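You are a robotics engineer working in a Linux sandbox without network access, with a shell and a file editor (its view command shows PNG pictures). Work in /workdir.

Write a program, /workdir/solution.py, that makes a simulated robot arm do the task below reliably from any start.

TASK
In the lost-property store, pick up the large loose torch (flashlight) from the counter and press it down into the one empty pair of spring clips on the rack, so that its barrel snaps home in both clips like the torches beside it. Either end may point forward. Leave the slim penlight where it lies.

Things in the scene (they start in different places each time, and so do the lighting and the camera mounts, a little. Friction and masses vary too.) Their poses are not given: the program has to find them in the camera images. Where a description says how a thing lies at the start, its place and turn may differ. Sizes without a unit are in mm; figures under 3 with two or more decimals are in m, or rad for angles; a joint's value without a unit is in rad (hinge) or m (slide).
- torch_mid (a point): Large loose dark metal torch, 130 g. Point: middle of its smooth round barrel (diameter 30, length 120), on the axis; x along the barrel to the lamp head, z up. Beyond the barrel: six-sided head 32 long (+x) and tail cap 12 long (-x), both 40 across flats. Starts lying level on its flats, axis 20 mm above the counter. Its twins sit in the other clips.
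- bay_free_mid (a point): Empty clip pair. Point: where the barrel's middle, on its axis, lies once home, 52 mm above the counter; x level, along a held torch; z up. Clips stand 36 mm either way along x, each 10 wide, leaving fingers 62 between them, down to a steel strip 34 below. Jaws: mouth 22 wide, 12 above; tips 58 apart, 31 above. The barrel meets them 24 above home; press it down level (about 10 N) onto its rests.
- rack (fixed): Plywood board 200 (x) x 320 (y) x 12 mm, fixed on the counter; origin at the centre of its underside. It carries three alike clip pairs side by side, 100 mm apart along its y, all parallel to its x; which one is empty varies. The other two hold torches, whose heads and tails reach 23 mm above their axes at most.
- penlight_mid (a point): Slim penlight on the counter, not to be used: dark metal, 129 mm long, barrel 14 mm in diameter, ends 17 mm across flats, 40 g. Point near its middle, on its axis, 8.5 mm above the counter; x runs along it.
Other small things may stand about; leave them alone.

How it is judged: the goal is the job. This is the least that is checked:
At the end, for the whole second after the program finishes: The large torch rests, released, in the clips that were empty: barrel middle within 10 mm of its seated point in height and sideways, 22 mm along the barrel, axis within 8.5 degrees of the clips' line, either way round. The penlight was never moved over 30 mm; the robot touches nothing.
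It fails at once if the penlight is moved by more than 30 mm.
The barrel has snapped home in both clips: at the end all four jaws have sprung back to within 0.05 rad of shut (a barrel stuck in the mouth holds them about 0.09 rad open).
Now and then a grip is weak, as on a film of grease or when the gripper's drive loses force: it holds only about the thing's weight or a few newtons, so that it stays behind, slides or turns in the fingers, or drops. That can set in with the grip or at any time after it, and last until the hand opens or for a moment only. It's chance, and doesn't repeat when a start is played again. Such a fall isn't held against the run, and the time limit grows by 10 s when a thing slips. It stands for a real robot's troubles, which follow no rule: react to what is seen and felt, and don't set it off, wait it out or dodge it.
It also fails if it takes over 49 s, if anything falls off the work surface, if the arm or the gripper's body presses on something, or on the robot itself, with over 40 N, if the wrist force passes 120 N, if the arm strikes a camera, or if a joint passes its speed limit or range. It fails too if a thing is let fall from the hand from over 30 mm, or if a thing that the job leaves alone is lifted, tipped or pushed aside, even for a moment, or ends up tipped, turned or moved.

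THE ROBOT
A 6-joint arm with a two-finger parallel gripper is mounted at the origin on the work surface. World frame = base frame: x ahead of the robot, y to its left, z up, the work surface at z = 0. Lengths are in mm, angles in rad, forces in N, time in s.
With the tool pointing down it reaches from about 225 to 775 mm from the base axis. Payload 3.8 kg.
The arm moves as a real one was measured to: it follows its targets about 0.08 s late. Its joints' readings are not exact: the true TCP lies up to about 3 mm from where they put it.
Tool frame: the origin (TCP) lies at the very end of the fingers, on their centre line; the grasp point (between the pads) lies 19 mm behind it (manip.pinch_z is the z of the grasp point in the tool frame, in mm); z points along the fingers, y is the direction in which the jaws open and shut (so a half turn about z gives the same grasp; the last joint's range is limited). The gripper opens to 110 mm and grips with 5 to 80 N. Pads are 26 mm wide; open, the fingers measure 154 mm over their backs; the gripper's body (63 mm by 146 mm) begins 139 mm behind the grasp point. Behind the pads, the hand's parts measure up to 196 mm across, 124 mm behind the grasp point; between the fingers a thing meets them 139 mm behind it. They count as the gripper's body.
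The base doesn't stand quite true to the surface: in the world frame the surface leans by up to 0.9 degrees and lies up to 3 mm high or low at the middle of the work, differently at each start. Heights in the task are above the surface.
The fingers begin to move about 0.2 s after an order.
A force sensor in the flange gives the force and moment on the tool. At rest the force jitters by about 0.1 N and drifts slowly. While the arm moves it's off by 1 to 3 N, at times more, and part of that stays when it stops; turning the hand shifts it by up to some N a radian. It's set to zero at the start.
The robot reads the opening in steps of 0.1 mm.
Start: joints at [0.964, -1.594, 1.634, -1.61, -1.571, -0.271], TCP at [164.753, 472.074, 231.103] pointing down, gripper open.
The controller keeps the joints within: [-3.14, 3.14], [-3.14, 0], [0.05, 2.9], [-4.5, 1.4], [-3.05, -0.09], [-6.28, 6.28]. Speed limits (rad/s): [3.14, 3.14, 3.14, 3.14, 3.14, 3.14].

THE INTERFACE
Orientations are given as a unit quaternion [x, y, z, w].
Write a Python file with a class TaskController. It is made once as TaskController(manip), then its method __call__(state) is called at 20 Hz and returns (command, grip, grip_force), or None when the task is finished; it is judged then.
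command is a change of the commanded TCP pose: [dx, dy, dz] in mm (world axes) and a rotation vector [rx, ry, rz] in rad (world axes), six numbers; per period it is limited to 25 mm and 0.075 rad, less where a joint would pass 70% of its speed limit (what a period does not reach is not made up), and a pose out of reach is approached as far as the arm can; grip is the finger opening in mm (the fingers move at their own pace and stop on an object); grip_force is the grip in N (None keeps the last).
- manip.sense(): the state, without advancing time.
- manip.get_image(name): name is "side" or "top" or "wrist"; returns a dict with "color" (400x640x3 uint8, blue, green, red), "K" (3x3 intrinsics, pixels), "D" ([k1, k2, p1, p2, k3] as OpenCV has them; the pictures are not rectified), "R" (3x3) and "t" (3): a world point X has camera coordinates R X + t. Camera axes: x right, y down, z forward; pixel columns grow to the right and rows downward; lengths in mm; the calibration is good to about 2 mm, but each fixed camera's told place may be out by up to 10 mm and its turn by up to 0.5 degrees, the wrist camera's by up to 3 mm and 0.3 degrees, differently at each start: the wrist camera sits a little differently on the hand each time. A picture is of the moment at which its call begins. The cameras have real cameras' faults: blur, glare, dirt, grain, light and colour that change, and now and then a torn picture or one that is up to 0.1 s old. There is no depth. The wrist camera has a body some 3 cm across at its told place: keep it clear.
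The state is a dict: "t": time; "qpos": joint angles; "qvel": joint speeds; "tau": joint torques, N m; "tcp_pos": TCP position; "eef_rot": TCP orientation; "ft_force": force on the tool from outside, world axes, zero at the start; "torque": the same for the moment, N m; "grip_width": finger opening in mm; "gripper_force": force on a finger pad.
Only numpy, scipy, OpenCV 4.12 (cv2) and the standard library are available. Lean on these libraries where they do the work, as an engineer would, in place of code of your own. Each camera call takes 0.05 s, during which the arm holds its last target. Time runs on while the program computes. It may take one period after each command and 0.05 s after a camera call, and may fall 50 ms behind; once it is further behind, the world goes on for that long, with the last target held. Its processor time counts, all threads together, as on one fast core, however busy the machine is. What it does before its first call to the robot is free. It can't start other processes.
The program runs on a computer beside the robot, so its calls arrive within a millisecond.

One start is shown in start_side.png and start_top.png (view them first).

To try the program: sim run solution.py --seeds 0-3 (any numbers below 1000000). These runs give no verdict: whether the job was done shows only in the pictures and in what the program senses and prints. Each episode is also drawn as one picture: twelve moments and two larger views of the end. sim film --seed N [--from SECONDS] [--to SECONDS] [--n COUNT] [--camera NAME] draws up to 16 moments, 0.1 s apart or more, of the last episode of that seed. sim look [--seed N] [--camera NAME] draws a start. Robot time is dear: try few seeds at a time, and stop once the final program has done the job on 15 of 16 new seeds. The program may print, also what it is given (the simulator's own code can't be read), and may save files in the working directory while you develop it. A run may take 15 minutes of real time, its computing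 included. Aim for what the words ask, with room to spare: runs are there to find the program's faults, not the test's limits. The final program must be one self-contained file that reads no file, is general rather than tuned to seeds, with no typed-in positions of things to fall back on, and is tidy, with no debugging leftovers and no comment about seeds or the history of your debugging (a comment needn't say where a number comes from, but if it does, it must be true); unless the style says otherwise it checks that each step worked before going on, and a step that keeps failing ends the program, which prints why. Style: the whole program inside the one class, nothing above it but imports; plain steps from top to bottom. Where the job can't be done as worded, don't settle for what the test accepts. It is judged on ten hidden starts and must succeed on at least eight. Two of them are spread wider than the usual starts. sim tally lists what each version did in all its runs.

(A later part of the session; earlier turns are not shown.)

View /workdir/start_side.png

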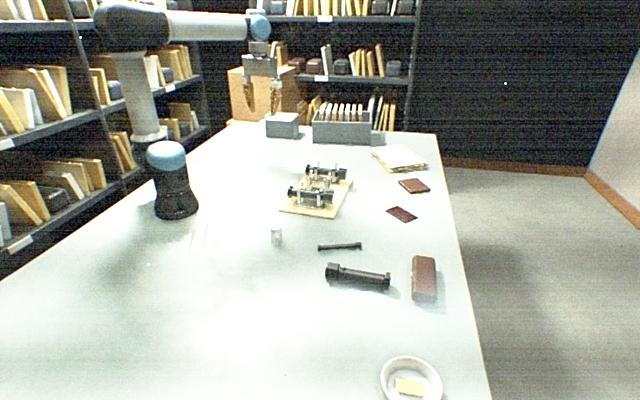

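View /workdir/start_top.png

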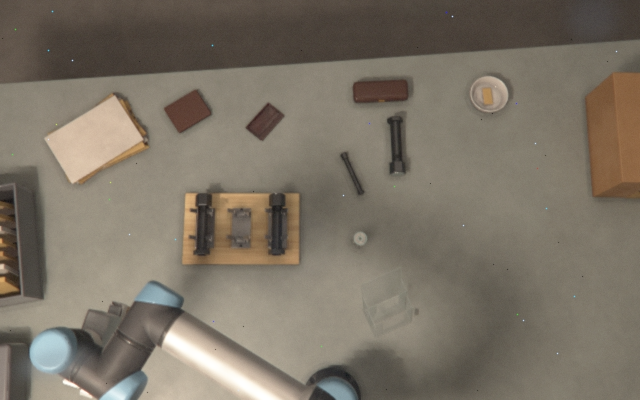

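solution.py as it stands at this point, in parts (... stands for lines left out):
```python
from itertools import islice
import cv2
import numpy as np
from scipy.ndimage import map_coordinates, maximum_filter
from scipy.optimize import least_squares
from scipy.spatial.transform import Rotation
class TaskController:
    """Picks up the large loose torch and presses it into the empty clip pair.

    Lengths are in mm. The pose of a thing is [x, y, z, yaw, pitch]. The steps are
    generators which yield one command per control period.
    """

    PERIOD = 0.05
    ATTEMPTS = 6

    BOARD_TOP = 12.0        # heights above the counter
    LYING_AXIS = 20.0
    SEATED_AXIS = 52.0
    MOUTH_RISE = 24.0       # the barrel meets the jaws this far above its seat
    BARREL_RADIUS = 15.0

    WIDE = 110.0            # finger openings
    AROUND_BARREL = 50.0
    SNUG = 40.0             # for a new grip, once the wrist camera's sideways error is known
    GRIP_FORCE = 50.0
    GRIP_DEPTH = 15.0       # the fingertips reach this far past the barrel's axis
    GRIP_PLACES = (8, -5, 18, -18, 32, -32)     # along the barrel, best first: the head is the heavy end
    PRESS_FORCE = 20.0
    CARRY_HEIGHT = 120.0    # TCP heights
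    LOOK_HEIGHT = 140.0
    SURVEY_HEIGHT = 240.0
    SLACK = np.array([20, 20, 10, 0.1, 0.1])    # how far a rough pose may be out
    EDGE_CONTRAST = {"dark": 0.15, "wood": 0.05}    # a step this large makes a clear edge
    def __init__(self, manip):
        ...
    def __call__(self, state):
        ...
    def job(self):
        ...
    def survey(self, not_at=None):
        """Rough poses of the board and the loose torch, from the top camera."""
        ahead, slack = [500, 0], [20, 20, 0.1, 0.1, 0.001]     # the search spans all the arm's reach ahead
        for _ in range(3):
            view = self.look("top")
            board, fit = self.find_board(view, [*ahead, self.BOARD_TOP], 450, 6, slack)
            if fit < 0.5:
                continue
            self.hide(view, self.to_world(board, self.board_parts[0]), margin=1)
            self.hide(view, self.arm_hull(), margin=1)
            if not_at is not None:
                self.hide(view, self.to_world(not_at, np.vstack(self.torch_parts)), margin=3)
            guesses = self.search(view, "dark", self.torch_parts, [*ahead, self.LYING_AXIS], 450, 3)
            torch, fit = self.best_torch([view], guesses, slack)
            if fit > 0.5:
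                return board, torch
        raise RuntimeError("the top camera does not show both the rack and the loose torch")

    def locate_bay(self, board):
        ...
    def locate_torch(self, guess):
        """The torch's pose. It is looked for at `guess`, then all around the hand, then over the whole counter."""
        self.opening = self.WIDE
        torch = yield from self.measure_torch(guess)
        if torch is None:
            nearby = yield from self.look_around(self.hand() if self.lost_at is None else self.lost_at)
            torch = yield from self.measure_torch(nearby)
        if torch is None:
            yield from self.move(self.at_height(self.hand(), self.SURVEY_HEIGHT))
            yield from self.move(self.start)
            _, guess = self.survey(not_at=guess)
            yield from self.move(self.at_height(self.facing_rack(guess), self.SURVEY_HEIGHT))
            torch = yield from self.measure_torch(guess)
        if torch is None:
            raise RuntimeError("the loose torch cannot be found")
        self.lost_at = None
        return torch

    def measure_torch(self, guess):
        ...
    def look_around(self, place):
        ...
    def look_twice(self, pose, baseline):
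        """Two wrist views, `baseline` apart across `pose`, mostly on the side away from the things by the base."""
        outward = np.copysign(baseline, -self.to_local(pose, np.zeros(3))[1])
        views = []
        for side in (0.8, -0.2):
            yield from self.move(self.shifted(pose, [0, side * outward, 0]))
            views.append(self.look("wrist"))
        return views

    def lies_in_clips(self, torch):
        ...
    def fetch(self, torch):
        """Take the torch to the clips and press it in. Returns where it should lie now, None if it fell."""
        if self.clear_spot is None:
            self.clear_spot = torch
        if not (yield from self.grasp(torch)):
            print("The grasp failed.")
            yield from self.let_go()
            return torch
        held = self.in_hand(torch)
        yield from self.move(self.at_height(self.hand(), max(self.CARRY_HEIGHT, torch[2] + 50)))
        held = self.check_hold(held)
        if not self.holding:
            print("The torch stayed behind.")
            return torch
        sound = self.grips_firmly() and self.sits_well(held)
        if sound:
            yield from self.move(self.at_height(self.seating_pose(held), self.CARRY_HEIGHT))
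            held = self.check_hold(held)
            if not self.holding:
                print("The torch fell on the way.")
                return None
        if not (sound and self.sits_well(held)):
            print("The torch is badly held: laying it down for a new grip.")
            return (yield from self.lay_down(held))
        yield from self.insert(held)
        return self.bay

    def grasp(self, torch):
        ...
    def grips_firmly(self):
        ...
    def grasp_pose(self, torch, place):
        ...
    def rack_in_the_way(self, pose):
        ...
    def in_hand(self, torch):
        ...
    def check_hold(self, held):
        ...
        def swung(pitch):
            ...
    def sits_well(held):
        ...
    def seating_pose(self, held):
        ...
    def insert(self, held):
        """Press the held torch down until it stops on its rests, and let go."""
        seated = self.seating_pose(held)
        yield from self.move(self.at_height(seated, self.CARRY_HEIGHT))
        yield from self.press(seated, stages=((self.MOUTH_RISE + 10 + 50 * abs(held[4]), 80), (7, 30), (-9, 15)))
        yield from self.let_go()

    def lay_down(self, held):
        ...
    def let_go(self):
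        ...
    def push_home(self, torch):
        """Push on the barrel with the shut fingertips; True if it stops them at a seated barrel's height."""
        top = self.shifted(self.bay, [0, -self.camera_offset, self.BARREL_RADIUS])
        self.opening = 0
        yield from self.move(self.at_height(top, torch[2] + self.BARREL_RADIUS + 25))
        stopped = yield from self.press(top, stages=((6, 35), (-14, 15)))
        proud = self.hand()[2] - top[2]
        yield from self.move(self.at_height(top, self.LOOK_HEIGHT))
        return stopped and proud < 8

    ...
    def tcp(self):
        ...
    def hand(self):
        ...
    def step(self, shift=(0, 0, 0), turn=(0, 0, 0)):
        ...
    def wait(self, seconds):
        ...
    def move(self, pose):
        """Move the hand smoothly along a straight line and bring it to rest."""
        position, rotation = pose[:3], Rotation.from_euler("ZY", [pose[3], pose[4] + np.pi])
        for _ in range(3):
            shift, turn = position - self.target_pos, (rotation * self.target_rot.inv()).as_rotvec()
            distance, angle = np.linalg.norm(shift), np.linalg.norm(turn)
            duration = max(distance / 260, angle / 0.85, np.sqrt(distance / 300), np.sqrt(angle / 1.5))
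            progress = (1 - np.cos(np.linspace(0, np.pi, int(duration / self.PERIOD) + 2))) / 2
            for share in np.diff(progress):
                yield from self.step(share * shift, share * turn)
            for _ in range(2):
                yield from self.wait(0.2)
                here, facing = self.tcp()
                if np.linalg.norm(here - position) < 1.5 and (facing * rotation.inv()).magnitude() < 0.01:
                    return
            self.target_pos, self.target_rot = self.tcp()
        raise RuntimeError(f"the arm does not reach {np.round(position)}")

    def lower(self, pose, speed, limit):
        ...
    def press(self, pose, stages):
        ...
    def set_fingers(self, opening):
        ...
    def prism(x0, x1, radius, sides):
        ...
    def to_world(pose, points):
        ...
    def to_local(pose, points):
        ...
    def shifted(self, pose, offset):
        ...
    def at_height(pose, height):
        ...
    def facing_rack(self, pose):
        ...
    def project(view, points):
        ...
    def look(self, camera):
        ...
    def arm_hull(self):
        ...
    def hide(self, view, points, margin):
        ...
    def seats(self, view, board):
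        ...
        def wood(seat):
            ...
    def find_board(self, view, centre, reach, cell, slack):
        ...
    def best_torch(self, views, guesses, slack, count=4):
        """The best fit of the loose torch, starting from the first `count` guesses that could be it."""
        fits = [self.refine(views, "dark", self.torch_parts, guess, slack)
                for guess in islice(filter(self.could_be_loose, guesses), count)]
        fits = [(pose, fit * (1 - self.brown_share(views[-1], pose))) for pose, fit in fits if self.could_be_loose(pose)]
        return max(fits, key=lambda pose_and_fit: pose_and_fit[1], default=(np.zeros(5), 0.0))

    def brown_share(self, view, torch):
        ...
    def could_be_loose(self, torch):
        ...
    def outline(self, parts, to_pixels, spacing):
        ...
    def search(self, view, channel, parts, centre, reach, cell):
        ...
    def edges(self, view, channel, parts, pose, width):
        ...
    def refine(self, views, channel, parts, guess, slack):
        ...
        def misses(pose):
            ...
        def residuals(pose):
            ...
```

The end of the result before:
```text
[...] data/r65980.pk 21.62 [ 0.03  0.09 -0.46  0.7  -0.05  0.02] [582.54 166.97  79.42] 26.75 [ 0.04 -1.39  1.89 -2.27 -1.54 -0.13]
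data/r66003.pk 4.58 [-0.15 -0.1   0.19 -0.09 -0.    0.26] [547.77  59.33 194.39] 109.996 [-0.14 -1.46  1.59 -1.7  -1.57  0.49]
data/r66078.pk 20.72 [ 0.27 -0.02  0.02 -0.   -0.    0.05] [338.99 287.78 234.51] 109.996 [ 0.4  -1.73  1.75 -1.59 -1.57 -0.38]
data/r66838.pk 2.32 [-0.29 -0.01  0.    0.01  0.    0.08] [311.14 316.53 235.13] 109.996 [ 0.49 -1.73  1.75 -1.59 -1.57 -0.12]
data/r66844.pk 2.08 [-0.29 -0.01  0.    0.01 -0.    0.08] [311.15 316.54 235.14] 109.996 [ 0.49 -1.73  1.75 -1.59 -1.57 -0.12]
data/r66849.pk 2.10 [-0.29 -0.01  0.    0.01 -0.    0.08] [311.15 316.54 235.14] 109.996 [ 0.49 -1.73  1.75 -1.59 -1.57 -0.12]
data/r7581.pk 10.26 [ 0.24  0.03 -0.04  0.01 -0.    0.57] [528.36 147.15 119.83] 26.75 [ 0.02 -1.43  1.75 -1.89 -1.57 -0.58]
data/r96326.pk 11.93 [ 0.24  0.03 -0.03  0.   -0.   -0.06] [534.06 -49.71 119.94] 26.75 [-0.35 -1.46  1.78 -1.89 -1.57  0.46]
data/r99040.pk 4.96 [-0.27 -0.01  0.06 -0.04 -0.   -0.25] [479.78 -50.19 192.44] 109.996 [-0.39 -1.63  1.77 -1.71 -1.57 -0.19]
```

```bash
cd /workdir; cat > edit6.py <<'E'
s=open('solution.py').read()
def rep(a,b):
    global s
    assert s.count(a)==1,(s.count(a),a); s=s.replace(a,b)
rep("""        ahead, slack = [500, 0], [20, 20, 0.1, 0.1, 0.001]     # the search spans all the arm's reach ahead
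""","""        ahead, reach = [450, 0], 560    # a square over the counter ahead of the arm
        slack = [20, 20, 0.1, 0.1, 0.001]
""")
rep("self.BOARD_TOP], 450, 6","self.BOARD_TOP], reach, 6")
rep("self.LYING_AXIS], 450, 3","self.LYING_AXIS], reach, 3")
rep("""            yield from self.move(self.at_height(self.facing_rack(guess), self.SURVEY_HEIGHT))
""","")
rep("""        outward = np.copysign(baseline, -self.to_local(pose, np.zeros(3))[1])
        views = []
        for side in (0.8, -0.2):
            yield from self.move(self.shifted(pose, [0, side * outward, 0]))
            views.append(self.look("wrist"))
        return views
""","""        pose = np.r_[pose[:2] * min(1, (self.REACH - baseline) / np.hypot(*pose[:2])), pose[2:]]
        outward = np.copysign(baseline, -self.to_local(pose, np.zeros(3))[1])
        stations = [self.shifted(pose, [0, side * outward, 0]) for side in (0.8, -0.2)]
        if self.hand()[2] > pose[2] + 50:   # stay high on the way, clear of tall things
            yield from self.move(self.at_height(stations[0], self.hand()[2]))
        views = []
        for station in stations:
            yield from self.move(station)
            views.append(self.look("wrist"))
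        return views
""")
rep("""    ATTEMPTS = 6
""","""    ATTEMPTS = 6
    REACH = 770.0
""")
rep("angle / 0.85","angle / 0.75")
rep("""        yield from self.move(self.at_height(top, self.LOOK_HEIGHT))
""","""        yield from self.move(self.at_height(top, self.LOOK_HEIGHT))
        yield from self.set_fingers(self.WIDE)
""")
rep("""        fits = [(pose, fit * (1 - self.brown_share(views[-1], pose))) for pose, fit in fits if self.could_be_loose(pose)]
""","""        fits = [(pose, fit * (1 - self.brown_share(views[-1], pose)))
                for pose, fit in fits if self.could_be_loose(pose)]
""")
rep('"The torch stayed behind."','"The torch slipped out at the lift."')
rep('''        """Press the held torch down until it stops on its rests, and let go."""''','''        """Press the held torch down until it stops on its rests, and let go. `push_home` checks the result."""''')
open('solution.py','w').write(s)
E
python3 edit6.py; sed -n '/def wait/,$p' solution.py; sim run solution.py --seeds 101-108
```

```text
    def wait(self, seconds):
        for _ in range(round(seconds / self.PERIOD)):
            yield from self.step()

    def move(self, pose):
        """Move the hand smoothly along a straight line and bring it to rest."""
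        position, rotation = pose[:3], Rotation.from_euler("ZY", [pose[3], pose[4] + np.pi])
        for _ in range(3):
            shift, turn = position - self.target_pos, (rotation * self.target_rot.inv()).as_rotvec()
            distance, angle = np.linalg.norm(shift), np.linalg.norm(turn)
            duration = max(distance / 260, angle / 0.75, np.sqrt(distance / 300), np.sqrt(angle / 1.5))
            progress = (1 - np.cos(np.linspace(0, np.pi, int(duration / self.PERIOD) + 2))) / 2
            for share in np.diff(progress):
                yield from self.step(share * shift, share * turn)
            for _ in range(2):
                yield from self.wait(0.2)
                here, facing = self.tcp()
                if np.linalg.norm(here - position) < 1.5 and (facing * rotation.inv()).magnitude() < 0.01:
                    return
            self.target_pos, self.target_rot = self.tcp()
        raise RuntimeError(f"the arm does not reach {np.round(position)}")

    def lower(self, pose, speed, limit):
        """Creep towards `pose`. True if a force over `limit` stops the hand, which then eases off."""
        rest, was_holding = self.state["ft_force"][2], self.holding
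        while (distance := np.linalg.norm(pose[:3] - self.target_pos)) > 0.01 and self.holding == was_holding:
            if self.state["ft_force"][2] - rest > limit:
                yield from self.step([0, 0, self.state["tcp_pos"][2] + 1 - self.target_pos[2]])
                return True
            yield from self.step((pose[:3] - self.target_pos) * min(1, speed * self.PERIOD / distance))
        return False

    def press(self, pose, stages):
        """Go down in stages of (height above `pose`, speed). True if the hand meets a firm stop."""
        was_holding = self.holding
        for height, speed in stages:
            if (yield from self.lower(self.shifted(pose, [0, 0, height]), speed, self.PRESS_FORCE)):
                return True
            if self.holding != was_holding:
                break
        return False

    def set_fingers(self, opening):
        """Open or close the fingers and wait until they have stopped."""
        self.opening = opening
        yield from self.wait(0.35)
        for _ in range(20):
            before = self.state["grip_width"]
            yield from self.wait(0.1)
            if abs(self.state["grip_width"] - before) < 0.3:
                return

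    # ------------------------------------------------------------------ geometry

    @staticmethod
    def prism(x0, x1, radius, sides):
        """Corners of a regular prism along x."""
        angles = np.arange(sides) * 2 * np.pi / sides
        return np.array([[x, radius * np.cos(a), radius * np.sin(a)] for x in (x0, x1) for a in angles])

    @staticmethod
    def to_world(pose, points):
        return Rotation.from_euler("ZY", pose[3:5]).apply(points) + pose[:3]

    @staticmethod
    def to_local(pose, points):
        return Rotation.from_euler("ZY", pose[3:5]).apply(points - pose[:3], inverse=True)

    def shifted(self, pose, offset):
        """`pose`, moved along its own axes."""
        return np.r_[self.to_world(pose, offset), pose[3:]]

    @staticmethod
    def at_height(pose, height):
        """`pose`, made level and put at `height`."""
        return np.r_[pose[:2], height, pose[3], 0.0]

    def facing_rack(self, pose):
        """`pose`, made level, and half turned if that is nearer to the clips' direction."""
        yaw = self.bay[3] + (pose[3] - self.bay[3] + np.pi / 2) % np.pi - np.pi / 2
        return np.r_[pose[:3], yaw, 0.0]

    @staticmethod
    def project(view, points):
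        """Pixels of world points in an undistorted view."""
        pixels = (points @ view["R"].T + view["t"]) @ view["K"].T
        return pixels[..., :2] / pixels[..., 2:]

    # -------------------------------------------------------------------- vision

    def look(self, camera):
        """An undistorted view: how dark, brown and wood-coloured each pixel is, and which are clear to use.

        The median of three pictures takes out grain and a torn or stale picture.
        """
        shots = [self.manip.get_image(camera) for _ in range(3)]
        view = dict(shots[-1])
        a, b, c = (shot["color"] for shot in shots)
        median = np.clip(c, np.minimum(a, b), np.maximum(a, b))
        color = cv2.undistort(median.astype(np.float32), view["K"], view["D"])
        blue, green, red = cv2.split(cv2.GaussianBlur(color, (0, 0), 0.7) + 10)
        brightness = (blue + green + red) / 3
        yellow = (red + green - 2 * blue) / cv2.blur(brightness, (25, 25))
        redness = cv2.blur(red - green * np.median(red[::8, ::8] / green[::8, ::8]), (3, 3))
        view["brown"] = np.uint8(redness > 0.11 * brightness.mean())
        view["dark"] = -np.log(brightness)
        view["wood"] = -np.log(np.maximum(2 - yellow, 0.3))
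        inside = cv2.undistort(np.full(blue.shape, 255, np.uint8), view["K"], view["D"]) == 255
        view["clear"] = cv2.erode(np.uint8(inside), np.ones((5, 5)), borderValue=0)
        if camera == "wrist":
            view["clear"][368:] = 0     # the gripper's body
            position, rotation = self.tcp()
            for side in (-1, 1):
                finger = [[x, side * (self.state["grip_width"] / 2 + y), z]
                          for x in (-14, 14) for y, z in ((0, 2), (5, 2), (0, -150), (50, -150))]
                self.hide(view, rotation.apply(finger) + position, margin=3)
        return view

    def arm_hull(self):
        """Points around the arm, from its base to above the hand."""
        hand = self.hand()
        reach, bearing = np.hypot(*hand[:2]), np.arctan2(hand[1], hand[0])
        box = [[x, y, z] for x, z in ((-90, 0), (-90, 600), (reach, hand[2]), (reach, hand[2] + 400))
               for y in (-170, 100)]
        return self.to_world(np.r_[0, 0, 0, bearing, 0], box)

    def hide(self, view, points, margin):
        """Mark the pixels covered by a convex body as not to be used."""
        hull = cv2.convexHull(np.rint(self.project(view, points)).astype(np.int32))
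        cv2.fillConvexPoly(view["clear"], hull, 0)
        cv2.polylines(view["clear"], [hull], True, 0, 2 * margin)

    def seats(self, view, board):
        """The seats of the three clip pairs, the empty one first: it shows wood where a torch's ends would be."""
        board = np.r_[board[:3], (board[3] + np.pi / 2) % np.pi - np.pi / 2, 0.0]
        seats = [self.shifted(board, [0, y, self.SEATED_AXIS - self.BOARD_TOP]) for y in (-100, 0, 100)]
        ends = [[side * x, y, -10] for side in (-1, 1) for x in (64, 68, 72) for y in (-8, 0, 8)]

        def wood(seat):
            pixels = self.project(view, self.to_world(seat, ends))
            return map_coordinates(view["wood"], pixels.T[::-1], order=1, mode="nearest").mean()

        return sorted(seats, key=wood, reverse=True)

    def find_board(self, view, centre, reach, cell, slack):
        """The board's pose within `reach` of `centre`, and its fit."""
        guess = next(self.search(view, "wood", self.board_parts, centre, reach, cell))
        return self.refine([view], "wood", self.board_parts, guess, slack)

    def best_torch(self, views, guesses, slack, count=4):
        """The best fit of the loose torch, starting from the first `count` guesses that could be it."""
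        fits = [self.refine(views, "dark", self.torch_parts, guess, slack)
                for guess in islice(filter(self.could_be_loose, guesses), count)]
        fits = [(pose, fit * (1 - self.brown_share(views[-1], pose)))
                for pose, fit in fits if self.could_be_loose(pose)]
        return max(fits, key=lambda pose_and_fit: pose_and_fit[1], default=(np.zeros(5), 0.0))

    def brown_share(self, view, torch):
        """The share of a torch's barrel that looks brown, as leather things do and dark metal does not."""
        barrel = [[x, y, 0] for x in range(-60, 61, 10) for y in (-9, 0, 9)]
        pixels = self.project(view, self.to_world(torch, barrel))
        return map_coordinates(view["brown"] & view["clear"], pixels.T[::-1], order=0).mean()

    def could_be_loose(self, torch):
        """False for a pose out of reach or under the counter, or one that only matches a torch in the other clips."""
        for twin in self.twins:
            near = np.all(np.abs(self.to_local(twin, torch[:3])) < [60, 10, 20])
            if near and abs(np.sin(torch[3] - twin[3])) < 0.12:
                return False
        return 225 < np.hypot(*torch[:2]) < 800 and torch[2] > 0

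    def outline(self, parts, to_pixels, spacing):
        """Points on the silhouette of convex parts, and its outward normals in the image."""
        pixels = [to_pixels(part).astype(np.float32) for part in parts]
        hulls = [cv2.convexHull(p, returnPoints=False).ravel() for p in pixels]
        points, normals = [], []
        for i, (part, pix, hull) in enumerate(zip(parts, pixels, hulls)):
            others = [p[h] for j, (p, h) in enumerate(zip(pixels, hulls)) if j != i]
            for a, b in zip(hull, np.roll(hull, -1)):
                edge = pix[b] - pix[a]
                length = np.linalg.norm(edge)
                count = round(length / spacing)
                normal = np.array([edge[1], -edge[0]]) / max(length, 1e-6)
                for u in (np.arange(count) + 0.5) / max(count, 1):
                    beside = (pix[a] + u * edge + normal).tolist()
                    if all(cv2.pointPolygonTest(other, beside, False) < 0 for other in others):
                        points.append(part[a] + u * (part[b] - part[a]))
                        normals.append(normal)
        return np.array(points), np.array(normals)

    def search(self, view, channel, parts, centre, reach, cell):
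        """Level poses of a model, likeliest first, by matching its outline in a plan view at `centre`'s height."""
        half = int(np.linalg.norm(np.vstack(parts), axis=1).max() / cell) + 2
        steps = np.arange(-int(reach / cell) - half, int(reach / cell) + half + 1) * cell
        grid = np.stack(np.broadcast_arrays(steps[None, :], steps[:, None], 0.0), axis=-1) + centre
        pixels = self.project(view, grid).astype(np.float32)
        plan = cv2.remap(view[channel], pixels, None, cv2.INTER_LINEAR)
        plan = cv2.GaussianBlur(plan, (0, 0), 0.7) - 0.8 * cv2.GaussianBlur(plan, (0, 0), 2.5)  # mutes soft shadows
        clear = cv2.erode(cv2.remap(view["clear"], pixels, None, cv2.INTER_NEAREST), np.ones((3, 3)))
        slope = np.stack(np.gradient(plan)[::-1], axis=-1) * clear[..., None]
        slope /= np.linalg.norm(slope, axis=-1, keepdims=True) + 0.04
        points, normals = self.outline(parts, lambda p: p[:, :2] / cell, 0.7)
        matches = []
        for yaw in np.arange(-np.pi, np.pi, 2.5 / half):
            turn = Rotation.from_euler("z", yaw).as_matrix()[:2, :2]
            cols, rows = np.rint(points[:, :2] @ turn.T / cell + half).astype(int).T
            template = np.zeros((2 * half + 1, 2 * half + 1, 2), np.float32)
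            np.add.at(template, (rows, cols), -normals @ turn.T)
            scores = cv2.matchTemplate(slope, template, cv2.TM_CCORR)
            rows, cols = np.nonzero(scores == maximum_filter(scores, 15))
            matches += [(scores[rows[i], cols[i]], np.r_[grid[rows[i] + half, cols[i] + half], yaw, 0.0])
                        for i in np.argsort(scores[rows, cols])[-4:]]
        poses = []
        for _, pose in sorted(matches, key=lambda match: -match[0]):
            if all(np.linalg.norm(pose[:2] - p[:2]) > 10 or np.cos(pose[3] - p[3]) < 0.98 for p in poses):
                poses.append(pose)
                yield pose

    def edges(self, view, channel, parts, pose, width):
        """For each visible point of a model's silhouette, the image edge about `width` pixels around it."""
        points, normals = self.outline(parts, lambda p: self.project(view, self.to_world(pose, p)), 3)
        pixels = self.project(view, self.to_world(pose, points))
        seen = map_coordinates(view["clear"], pixels.T[::-1], order=0) > 0
        points, normals, pixels = points[seen], normals[seen], pixels[seen]
        offsets = np.arange(-12, 12.1, 0.25)
        rays = (pixels[:, None] + offsets[:, None] * normals[:, None]).transpose(2, 0, 1)[::-1]
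        profile = np.exp(-map_coordinates(view[channel], rays, order=1, mode="nearest"))
        rise = (profile[:, 6:] - profile[:, :-6]) / profile.mean(axis=1, keepdims=True)
        rise *= map_coordinates(view["clear"], rays, order=0)[:, 3:-3]
        pick = np.argmax(rise * np.exp(-0.5 * (offsets[3:-3] / width) ** 2), axis=1)
        strength = np.clip(rise[np.arange(len(pick)), pick] / self.EDGE_CONTRAST[channel], 0, 1)
        return points, normals, pixels + offsets[3 + pick, None] * normals, strength, np.count_nonzero(~seen)

    def refine(self, views, channel, parts, guess, slack):
        """Fit a model's silhouette to the edges in the views; `slack` is how far each pose value may be out.

        Returns the pose and its fit: the share of the silhouette that lies on a clear edge,
        in which hidden stretches count a quarter.
        """
        def misses(pose):
            return np.concatenate([np.sum((self.project(view, self.to_world(pose, points)) - found) * normals, axis=1)
                                   for view, (points, normals, found, *_) in zip(views, edges)])

        def residuals(pose):
            miss, scale = misses(pose), width / 3
            cauchy = np.sign(miss) * scale * np.sqrt(np.log1p((miss / scale) ** 2))
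            return np.r_[strength * cauchy, (pose - guess) / slack]

        pose = guess
        for width in (6, 4, 2.5, 1.5):
            edges = [self.edges(view, channel, parts, pose, width) for view in views]
            strength = np.concatenate([edge[3] for edge in edges])
            if len(strength) < 25:
                return guess, 0.0
            pose = least_squares(residuals, pose, x_scale=[1, 1, 1, 0.01, 0.01], max_nfev=8).x
        matched = strength[np.abs(misses(pose)) < 1.5].sum()
        return pose, matched / (len(strength) + sum(edge[4] for edge in edges) / 4)
seed 101: ran (30.72 s, 3.23 s of it while the program computed)
  peaks (forces smoothed over 0.04 s; joint_speed as a share of its limit): {'wrist_N': 19.79, 'joint_speed': 0.36}
  printed:
    The torch slipped out at the lift.
    The torch is home in both clips.
seed 102: ran (27.69 s, 3.64 s of it while the program computed)
  peaks (forces smoothed over 0.04 s; joint_speed as a share of its limit): {'wrist_N': 27.08, 'joint_speed': 0.52}
  printed:
    The torch is home in both clips.
seed 103: ran (24.41 s, 2.91 s of it while the program computed)
  peaks (forces smoothed over 0.04 s; joint_speed as a share of its limit): {'wrist_N': 21.76, 'joint_speed': 0.32}
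  printed:
    The torch is home in both clips.
seed 104: ran (25.09 s, 2.94 s of it while the program computed)
  peaks (forces smoothed over 0.04 s; joint_speed as a share of its limit): {'wrist_N': 21.29, 'joint_speed': 0.25}
  printed:
    The torch is home in both clips.
seed 105: ran (23.97 s, 2.77 s of it while the program computed)
  peaks (forces smoothed over 0.04 s; joint_speed as a share of its limit): {'wrist_N': 23.27, 'joint_speed': 0.25}
  printed:
    The torch is home in both clips.
seed 106: ran (26.32 s, 2.77 s of it while the program computed)
  peaks (forces smoothed over 0.04 s; joint_speed as a share of its limit): {'wrist_N': 20.49, 'joint_speed': 0.47}
  printed:
    The torch is home in both clips.
seed 107: ran (25.42 s, 2.77 s of it while the program computed)
  peaks (forces smoothed over 0.04 s; joint_speed as a share of its limit): {'wrist_N': 21.36, 'joint_speed': 0.29}
  printed:
    The torch is home in both clips.
seed 108: ran (24.82 s, 2.97 s of it while the program computed)
  peaks (forces smoothed over 0.04 s; joint_speed as a share of its limit): {'wrist_N': 22.56, 'joint_speed': 0.28}
  printed:
    The torch is home in both clips.
seed 101 drawn, picture: /workdir/pics/film_38_101.png
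seed 102 drawn, picture: /workdir/pics/film_38_102.png
seed 103 drawn, picture: /workdir/pics/film_38_103.png
seed 104 drawn, picture: /workdir/pics/film_38_104.png
seed 105 drawn, picture: /workdir/pics/film_38_105.png
seed 106 drawn, picture: /workdir/pics/film_38_106.png
seed 107 drawn, picture: /workdir/pics/film_38_107.png
seed 108 drawn, picture: /workdir/pics/film_38_108.png
8 run
```

```bash
cd /workdir; sim run solution.py --seeds 109-116 | grep -v drawn; python3 - <<'E'
import cv2,glob,numpy as np
I=[]
for s in range(101,117):
    im=cv2.imread(sorted(glob.glob(f'pics/film_*_{s}.png'))[-1]); t=im[675:1125,60:540].copy(); cv2.putText(t,str(s),(5,40),0,1,(0,255,255),2); I.append(t[:400])
cv2.imwrite('m.png',np.vstack([np.hstack(I[i:i+4]) for i in range(0,16,4)]))
E
```

View /workdir/m.png

View /workdir/pics/film_38_101.png

```text
seed 109: ran (25.78 s, 2.93 s of it while the program computed)
  peaks (forces smoothed over 0.04 s; joint_speed as a share of its limit): {'wrist_N': 20.5, 'joint_speed': 0.26}
  printed:
    The torch is home in both clips.
seed 110: ran (25.42 s, 2.83 s of it while the program computed)
  peaks (forces smoothed over 0.04 s; joint_speed as a share of its limit): {'wrist_N': 23.7, 'joint_speed': 0.55}
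  printed:
    The torch is home in both clips.
seed 111: ran (25.05 s, 2.95 s of it while the program computed)
  peaks (forces smoothed over 0.04 s; joint_speed as a share of its limit): {'wrist_N': 23.64, 'joint_speed': 0.36}
  printed:
    The torch is home in both clips.
seed 112: ran (25.14 s, 2.84 s of it while the program computed)
  peaks (forces smoothed over 0.04 s; joint_speed as a share of its limit): {'wrist_N': 23.25, 'joint_speed': 0.25}
  printed:
    The torch is home in both clips.
seed 113: ran (24.07 s, 2.88 s of it while the program computed)
  peaks (forces smoothed over 0.04 s; joint_speed as a share of its limit): {'wrist_N': 20.92, 'joint_speed': 0.28}
  printed:
    The torch is home in both clips.
seed 114: ran (24.5 s, 2.85 s of it while the program computed)
  peaks (forces smoothed over 0.04 s; joint_speed as a share of its limit): {'wrist_N': 21.09, 'joint_speed': 0.34}
  printed:
    The torch is home in both clips.
seed 115: ran (24.87 s, 2.77 s of it while the program computed)
  peaks (forces smoothed over 0.04 s; joint_speed as a share of its limit): {'wrist_N': 22.45, 'joint_speed': 0.56}
  printed:
    The torch is home in both clips.
seed 116: ran (24.09 s, 2.79 s of it while the program computed)
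  peaks (forces smoothed over 0.04 s; joint_speed as a share of its limit): {'wrist_N': 19.68, 'joint_speed': 0.26}
  printed:
    The torch is home in both clips.
8 run
```

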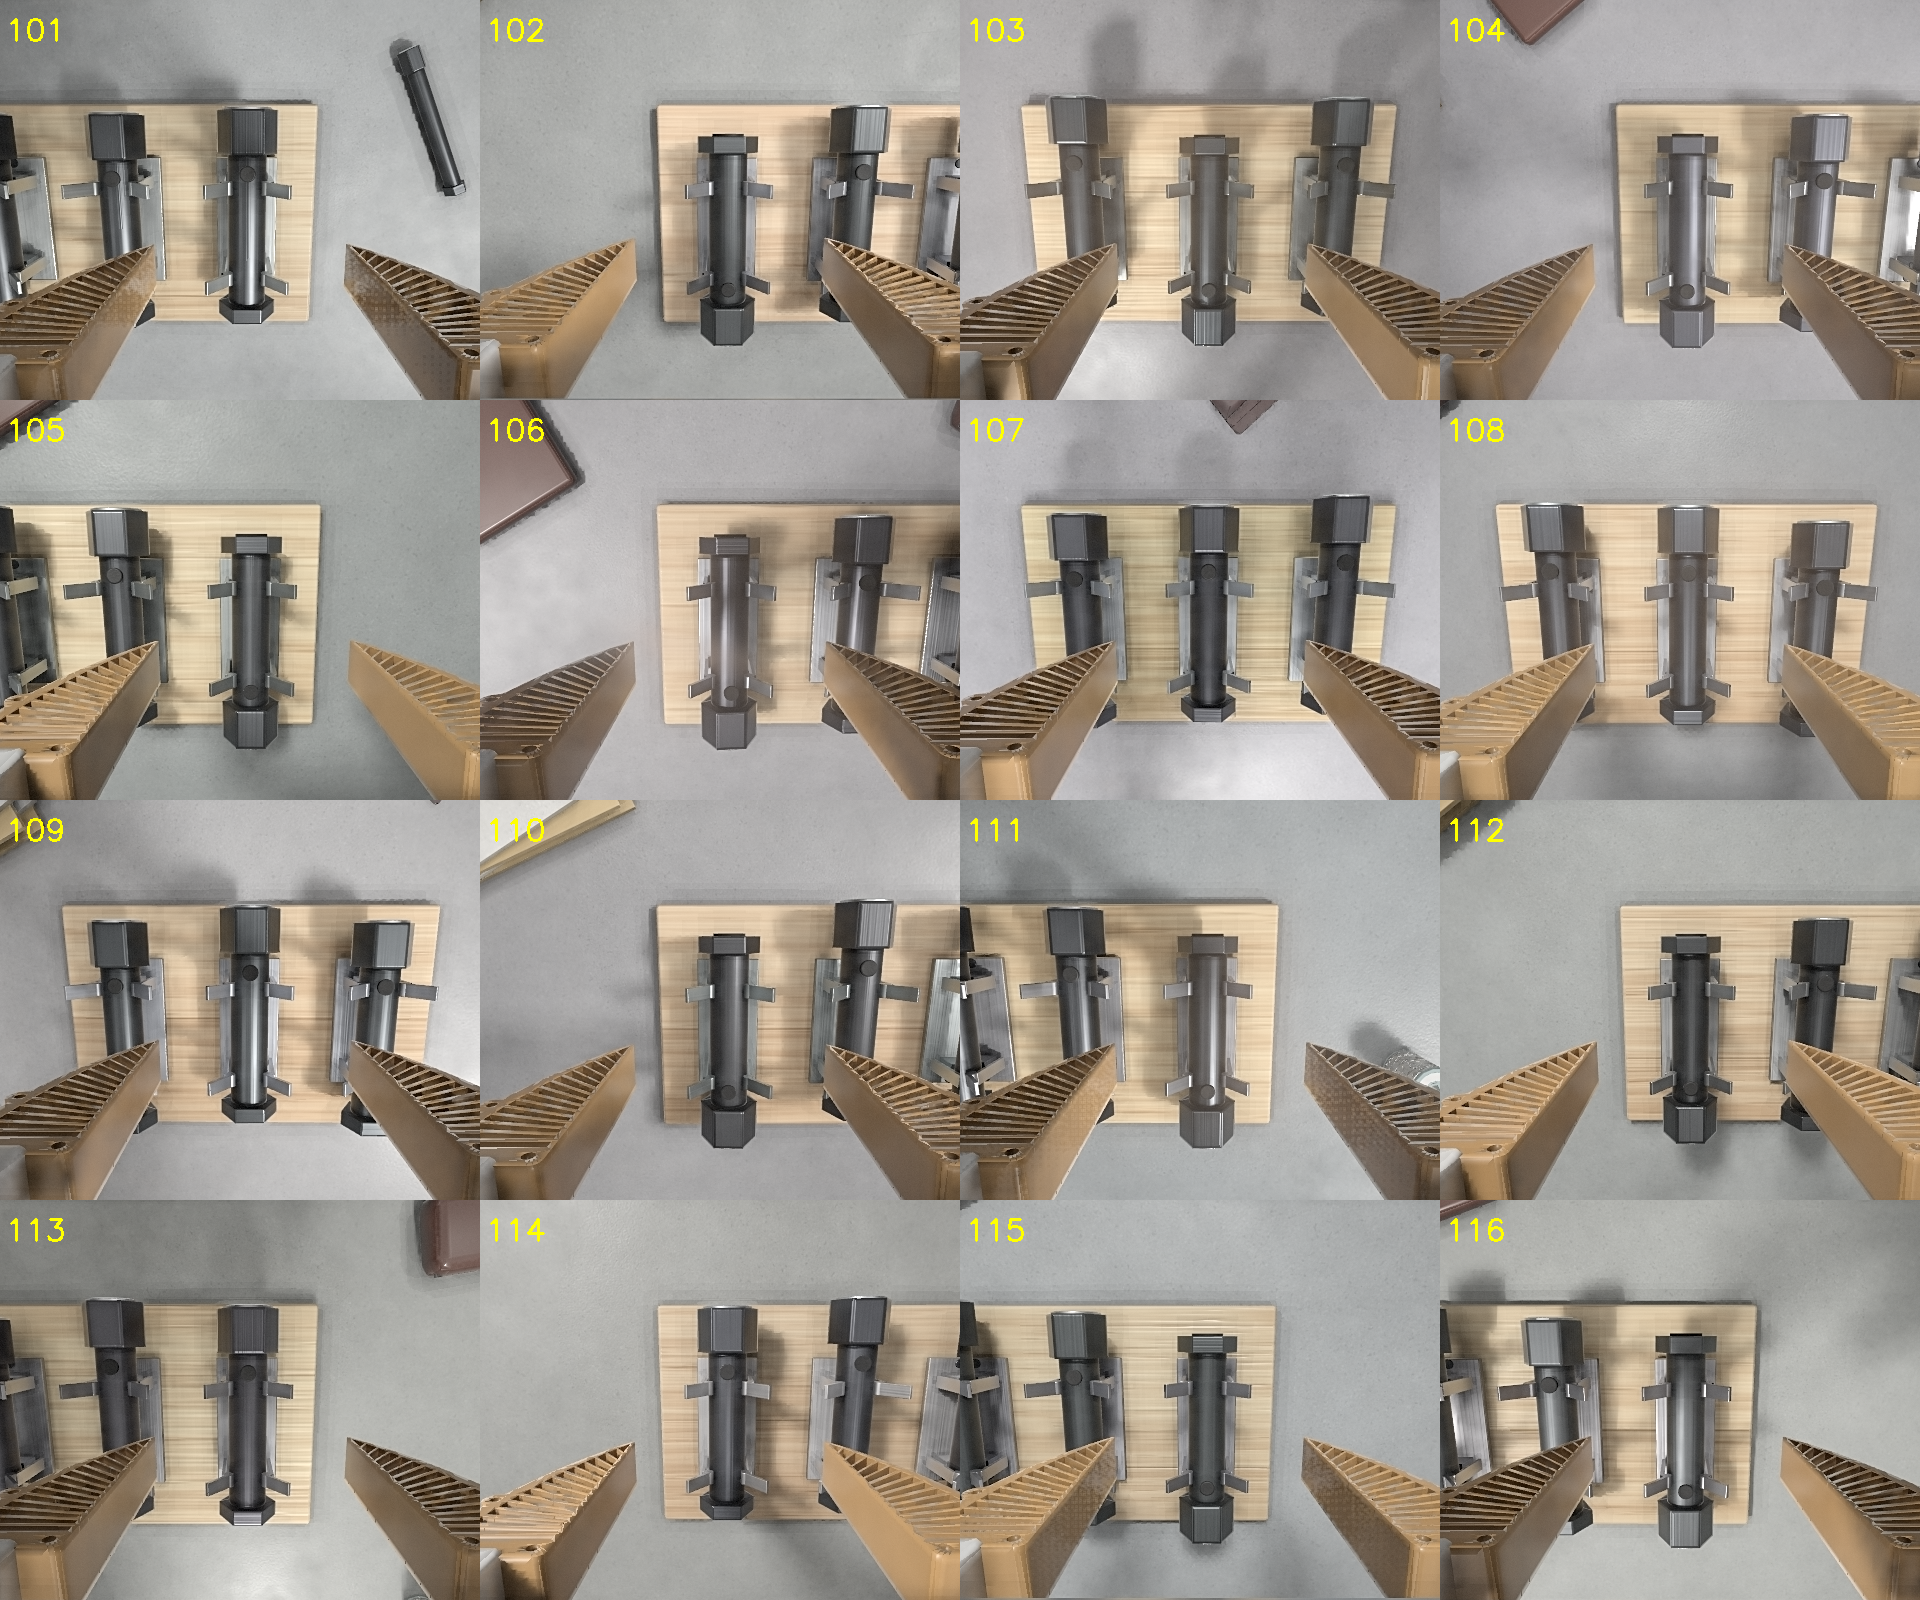

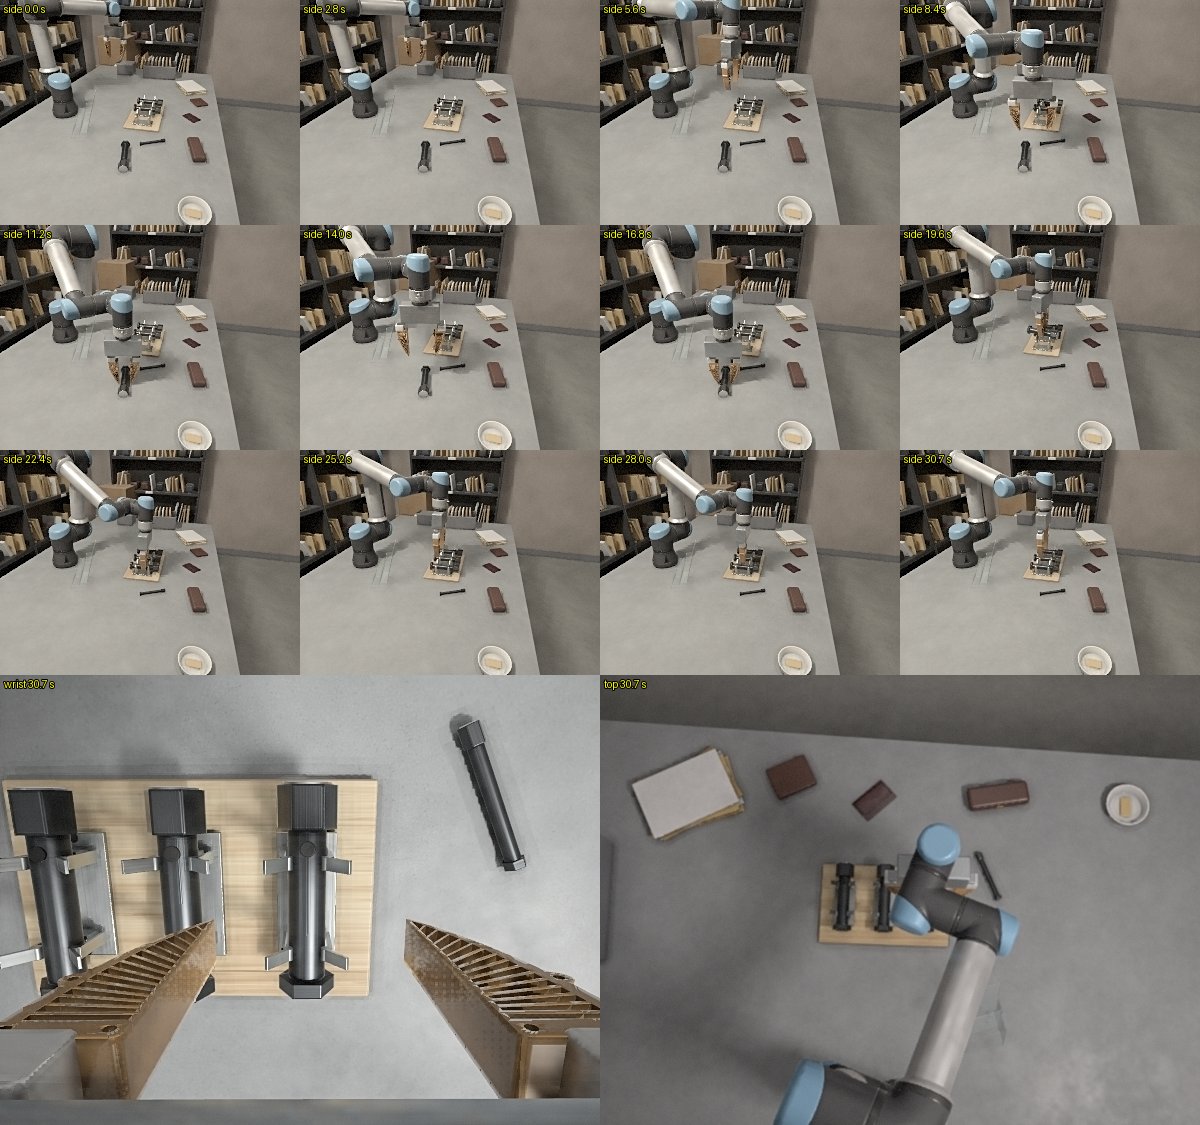

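```bash
cd /workdir; python3 - <<'E'
import cv2,glob,numpy as np
I=[]
for s in range(101,117):
    im=cv2.imread(sorted(glob.glob(f'pics/film_*_{s}.png'))[-1]); a=cv2.cvtColor(im[0:225,0:300],6); b=cv2.cvtColor(im[450:675,900:1200],6)
    t=cv2.resize(np.dstack([a,a,b])[60:,30:270],None,fx=2,fy=2,interpolation=cv2.INTER_CUBIC); cv2.putText(t,str(s),(5,320),0,1,(0,255,255),2); I.append(t)
cv2.imwrite('m.png',np.vstack([np.hstack(I[i:i+4]) for i in range(0,16,4)]))
E
sim tally; grep -n -i -e seed -e 'open(' -e pickle solution.py; awk 'length>120' solution.py | wc -l
```

View /workdir/m.png

```text
versions 1-4: 12 runs
version 5, dev.py: 8 runs, on seeds 9-16; peak wrist force 23 N, highest fall 0 mm, largest shift of a thing to be left alone 0 mm
version 6, dev_a.py: 1 runs, on seeds 14; peak wrist force 23 N, highest fall 72 mm, largest shift of a thing to be left alone 41 mm
version 7, dev_b.py: 1 runs, on seeds 13; peak wrist force 4 N, highest fall 29 mm, largest shift of a thing to be left alone 4 mm
version 8, dev_c.py: 1 runs, on seeds 9; peak wrist force 22 N, highest fall 1 mm, largest shift of a thing to be left alone 0 mm
version 9, dev_d.py: 1 runs, on seeds 4; peak wrist force 22 N, highest fall 65 mm, largest shift of a thing to be left alone 3 mm
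version 10, dev_b.py: 1 runs, on seeds 13; peak wrist force 4 N, highest fall 25 mm, largest shift of a thing to be left alone 4 mm
version 11, dev_e.py: 1 runs, on seeds 4; peak wrist force 20 N, highest fall 6 mm, largest shift of a thing to be left alone 0 mm
version 12, dev_f.py: 1 runs, on seeds 6; peak wrist force 4 N, highest fall 25 mm, largest shift of a thing to be left alone 0 mm
version 13, dev_b.py: 1 runs, on seeds 13; peak wrist force 24 N, highest fall 29 mm, largest shift of a thing to be left alone 4 mm
version 14, dev_f.py: 1 runs, on seeds 6; peak wrist force 22 N, highest fall 20 mm, largest shift of a thing to be left alone 0 mm
version 15, dev_g.py: 1 runs, on seeds 10; peak wrist force 25 N, highest fall 62 mm, largest shift of a thing to be left alone 0 mm
version 16, solution.py as it stands: 16 runs, on seeds 101-116; peak wrist force 27 N, highest fall 0 mm, largest shift of a thing to be left alone 0 mm
0
```

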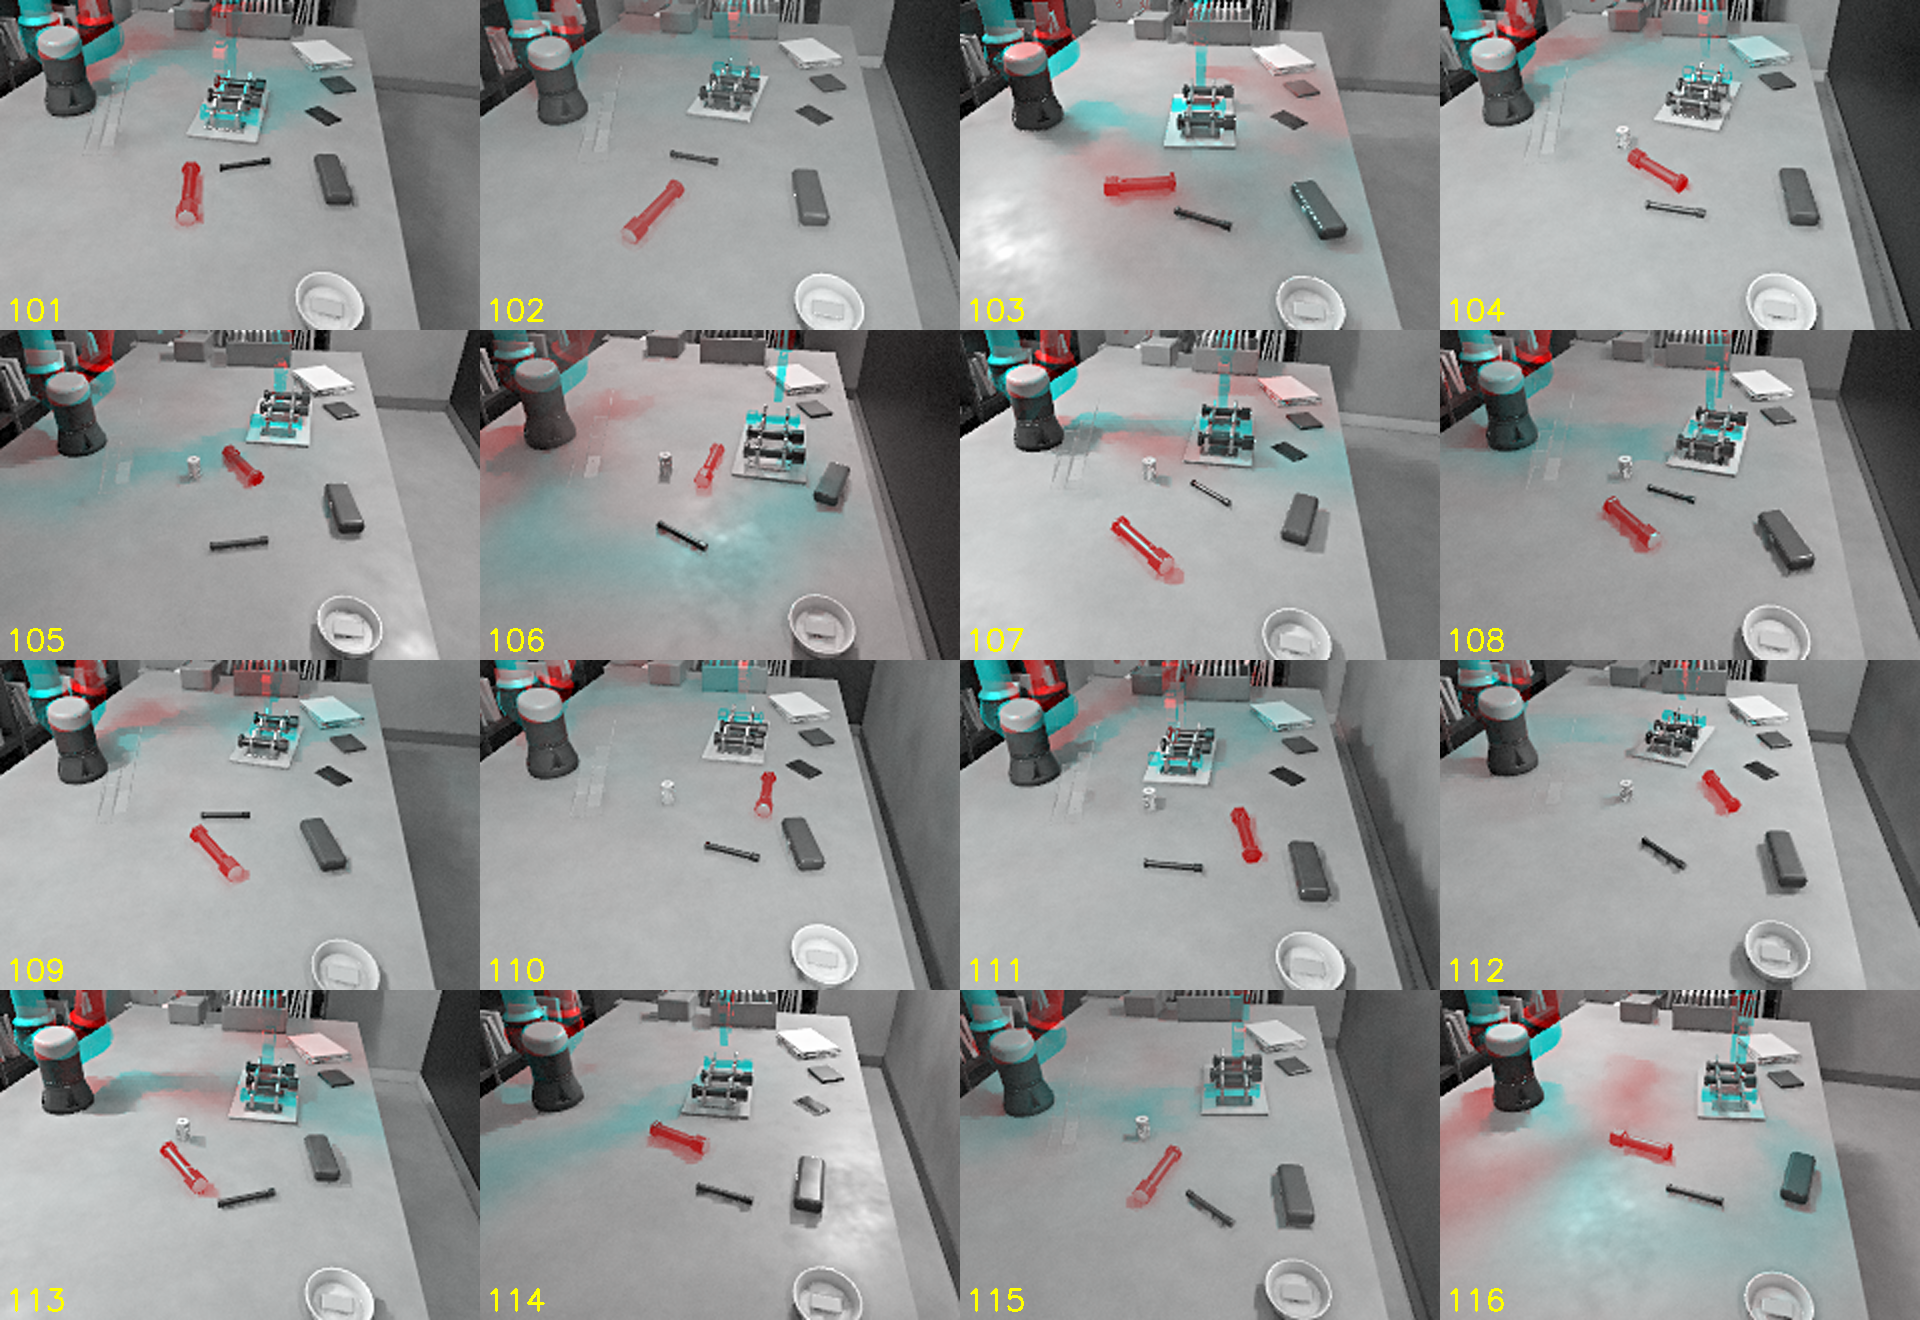

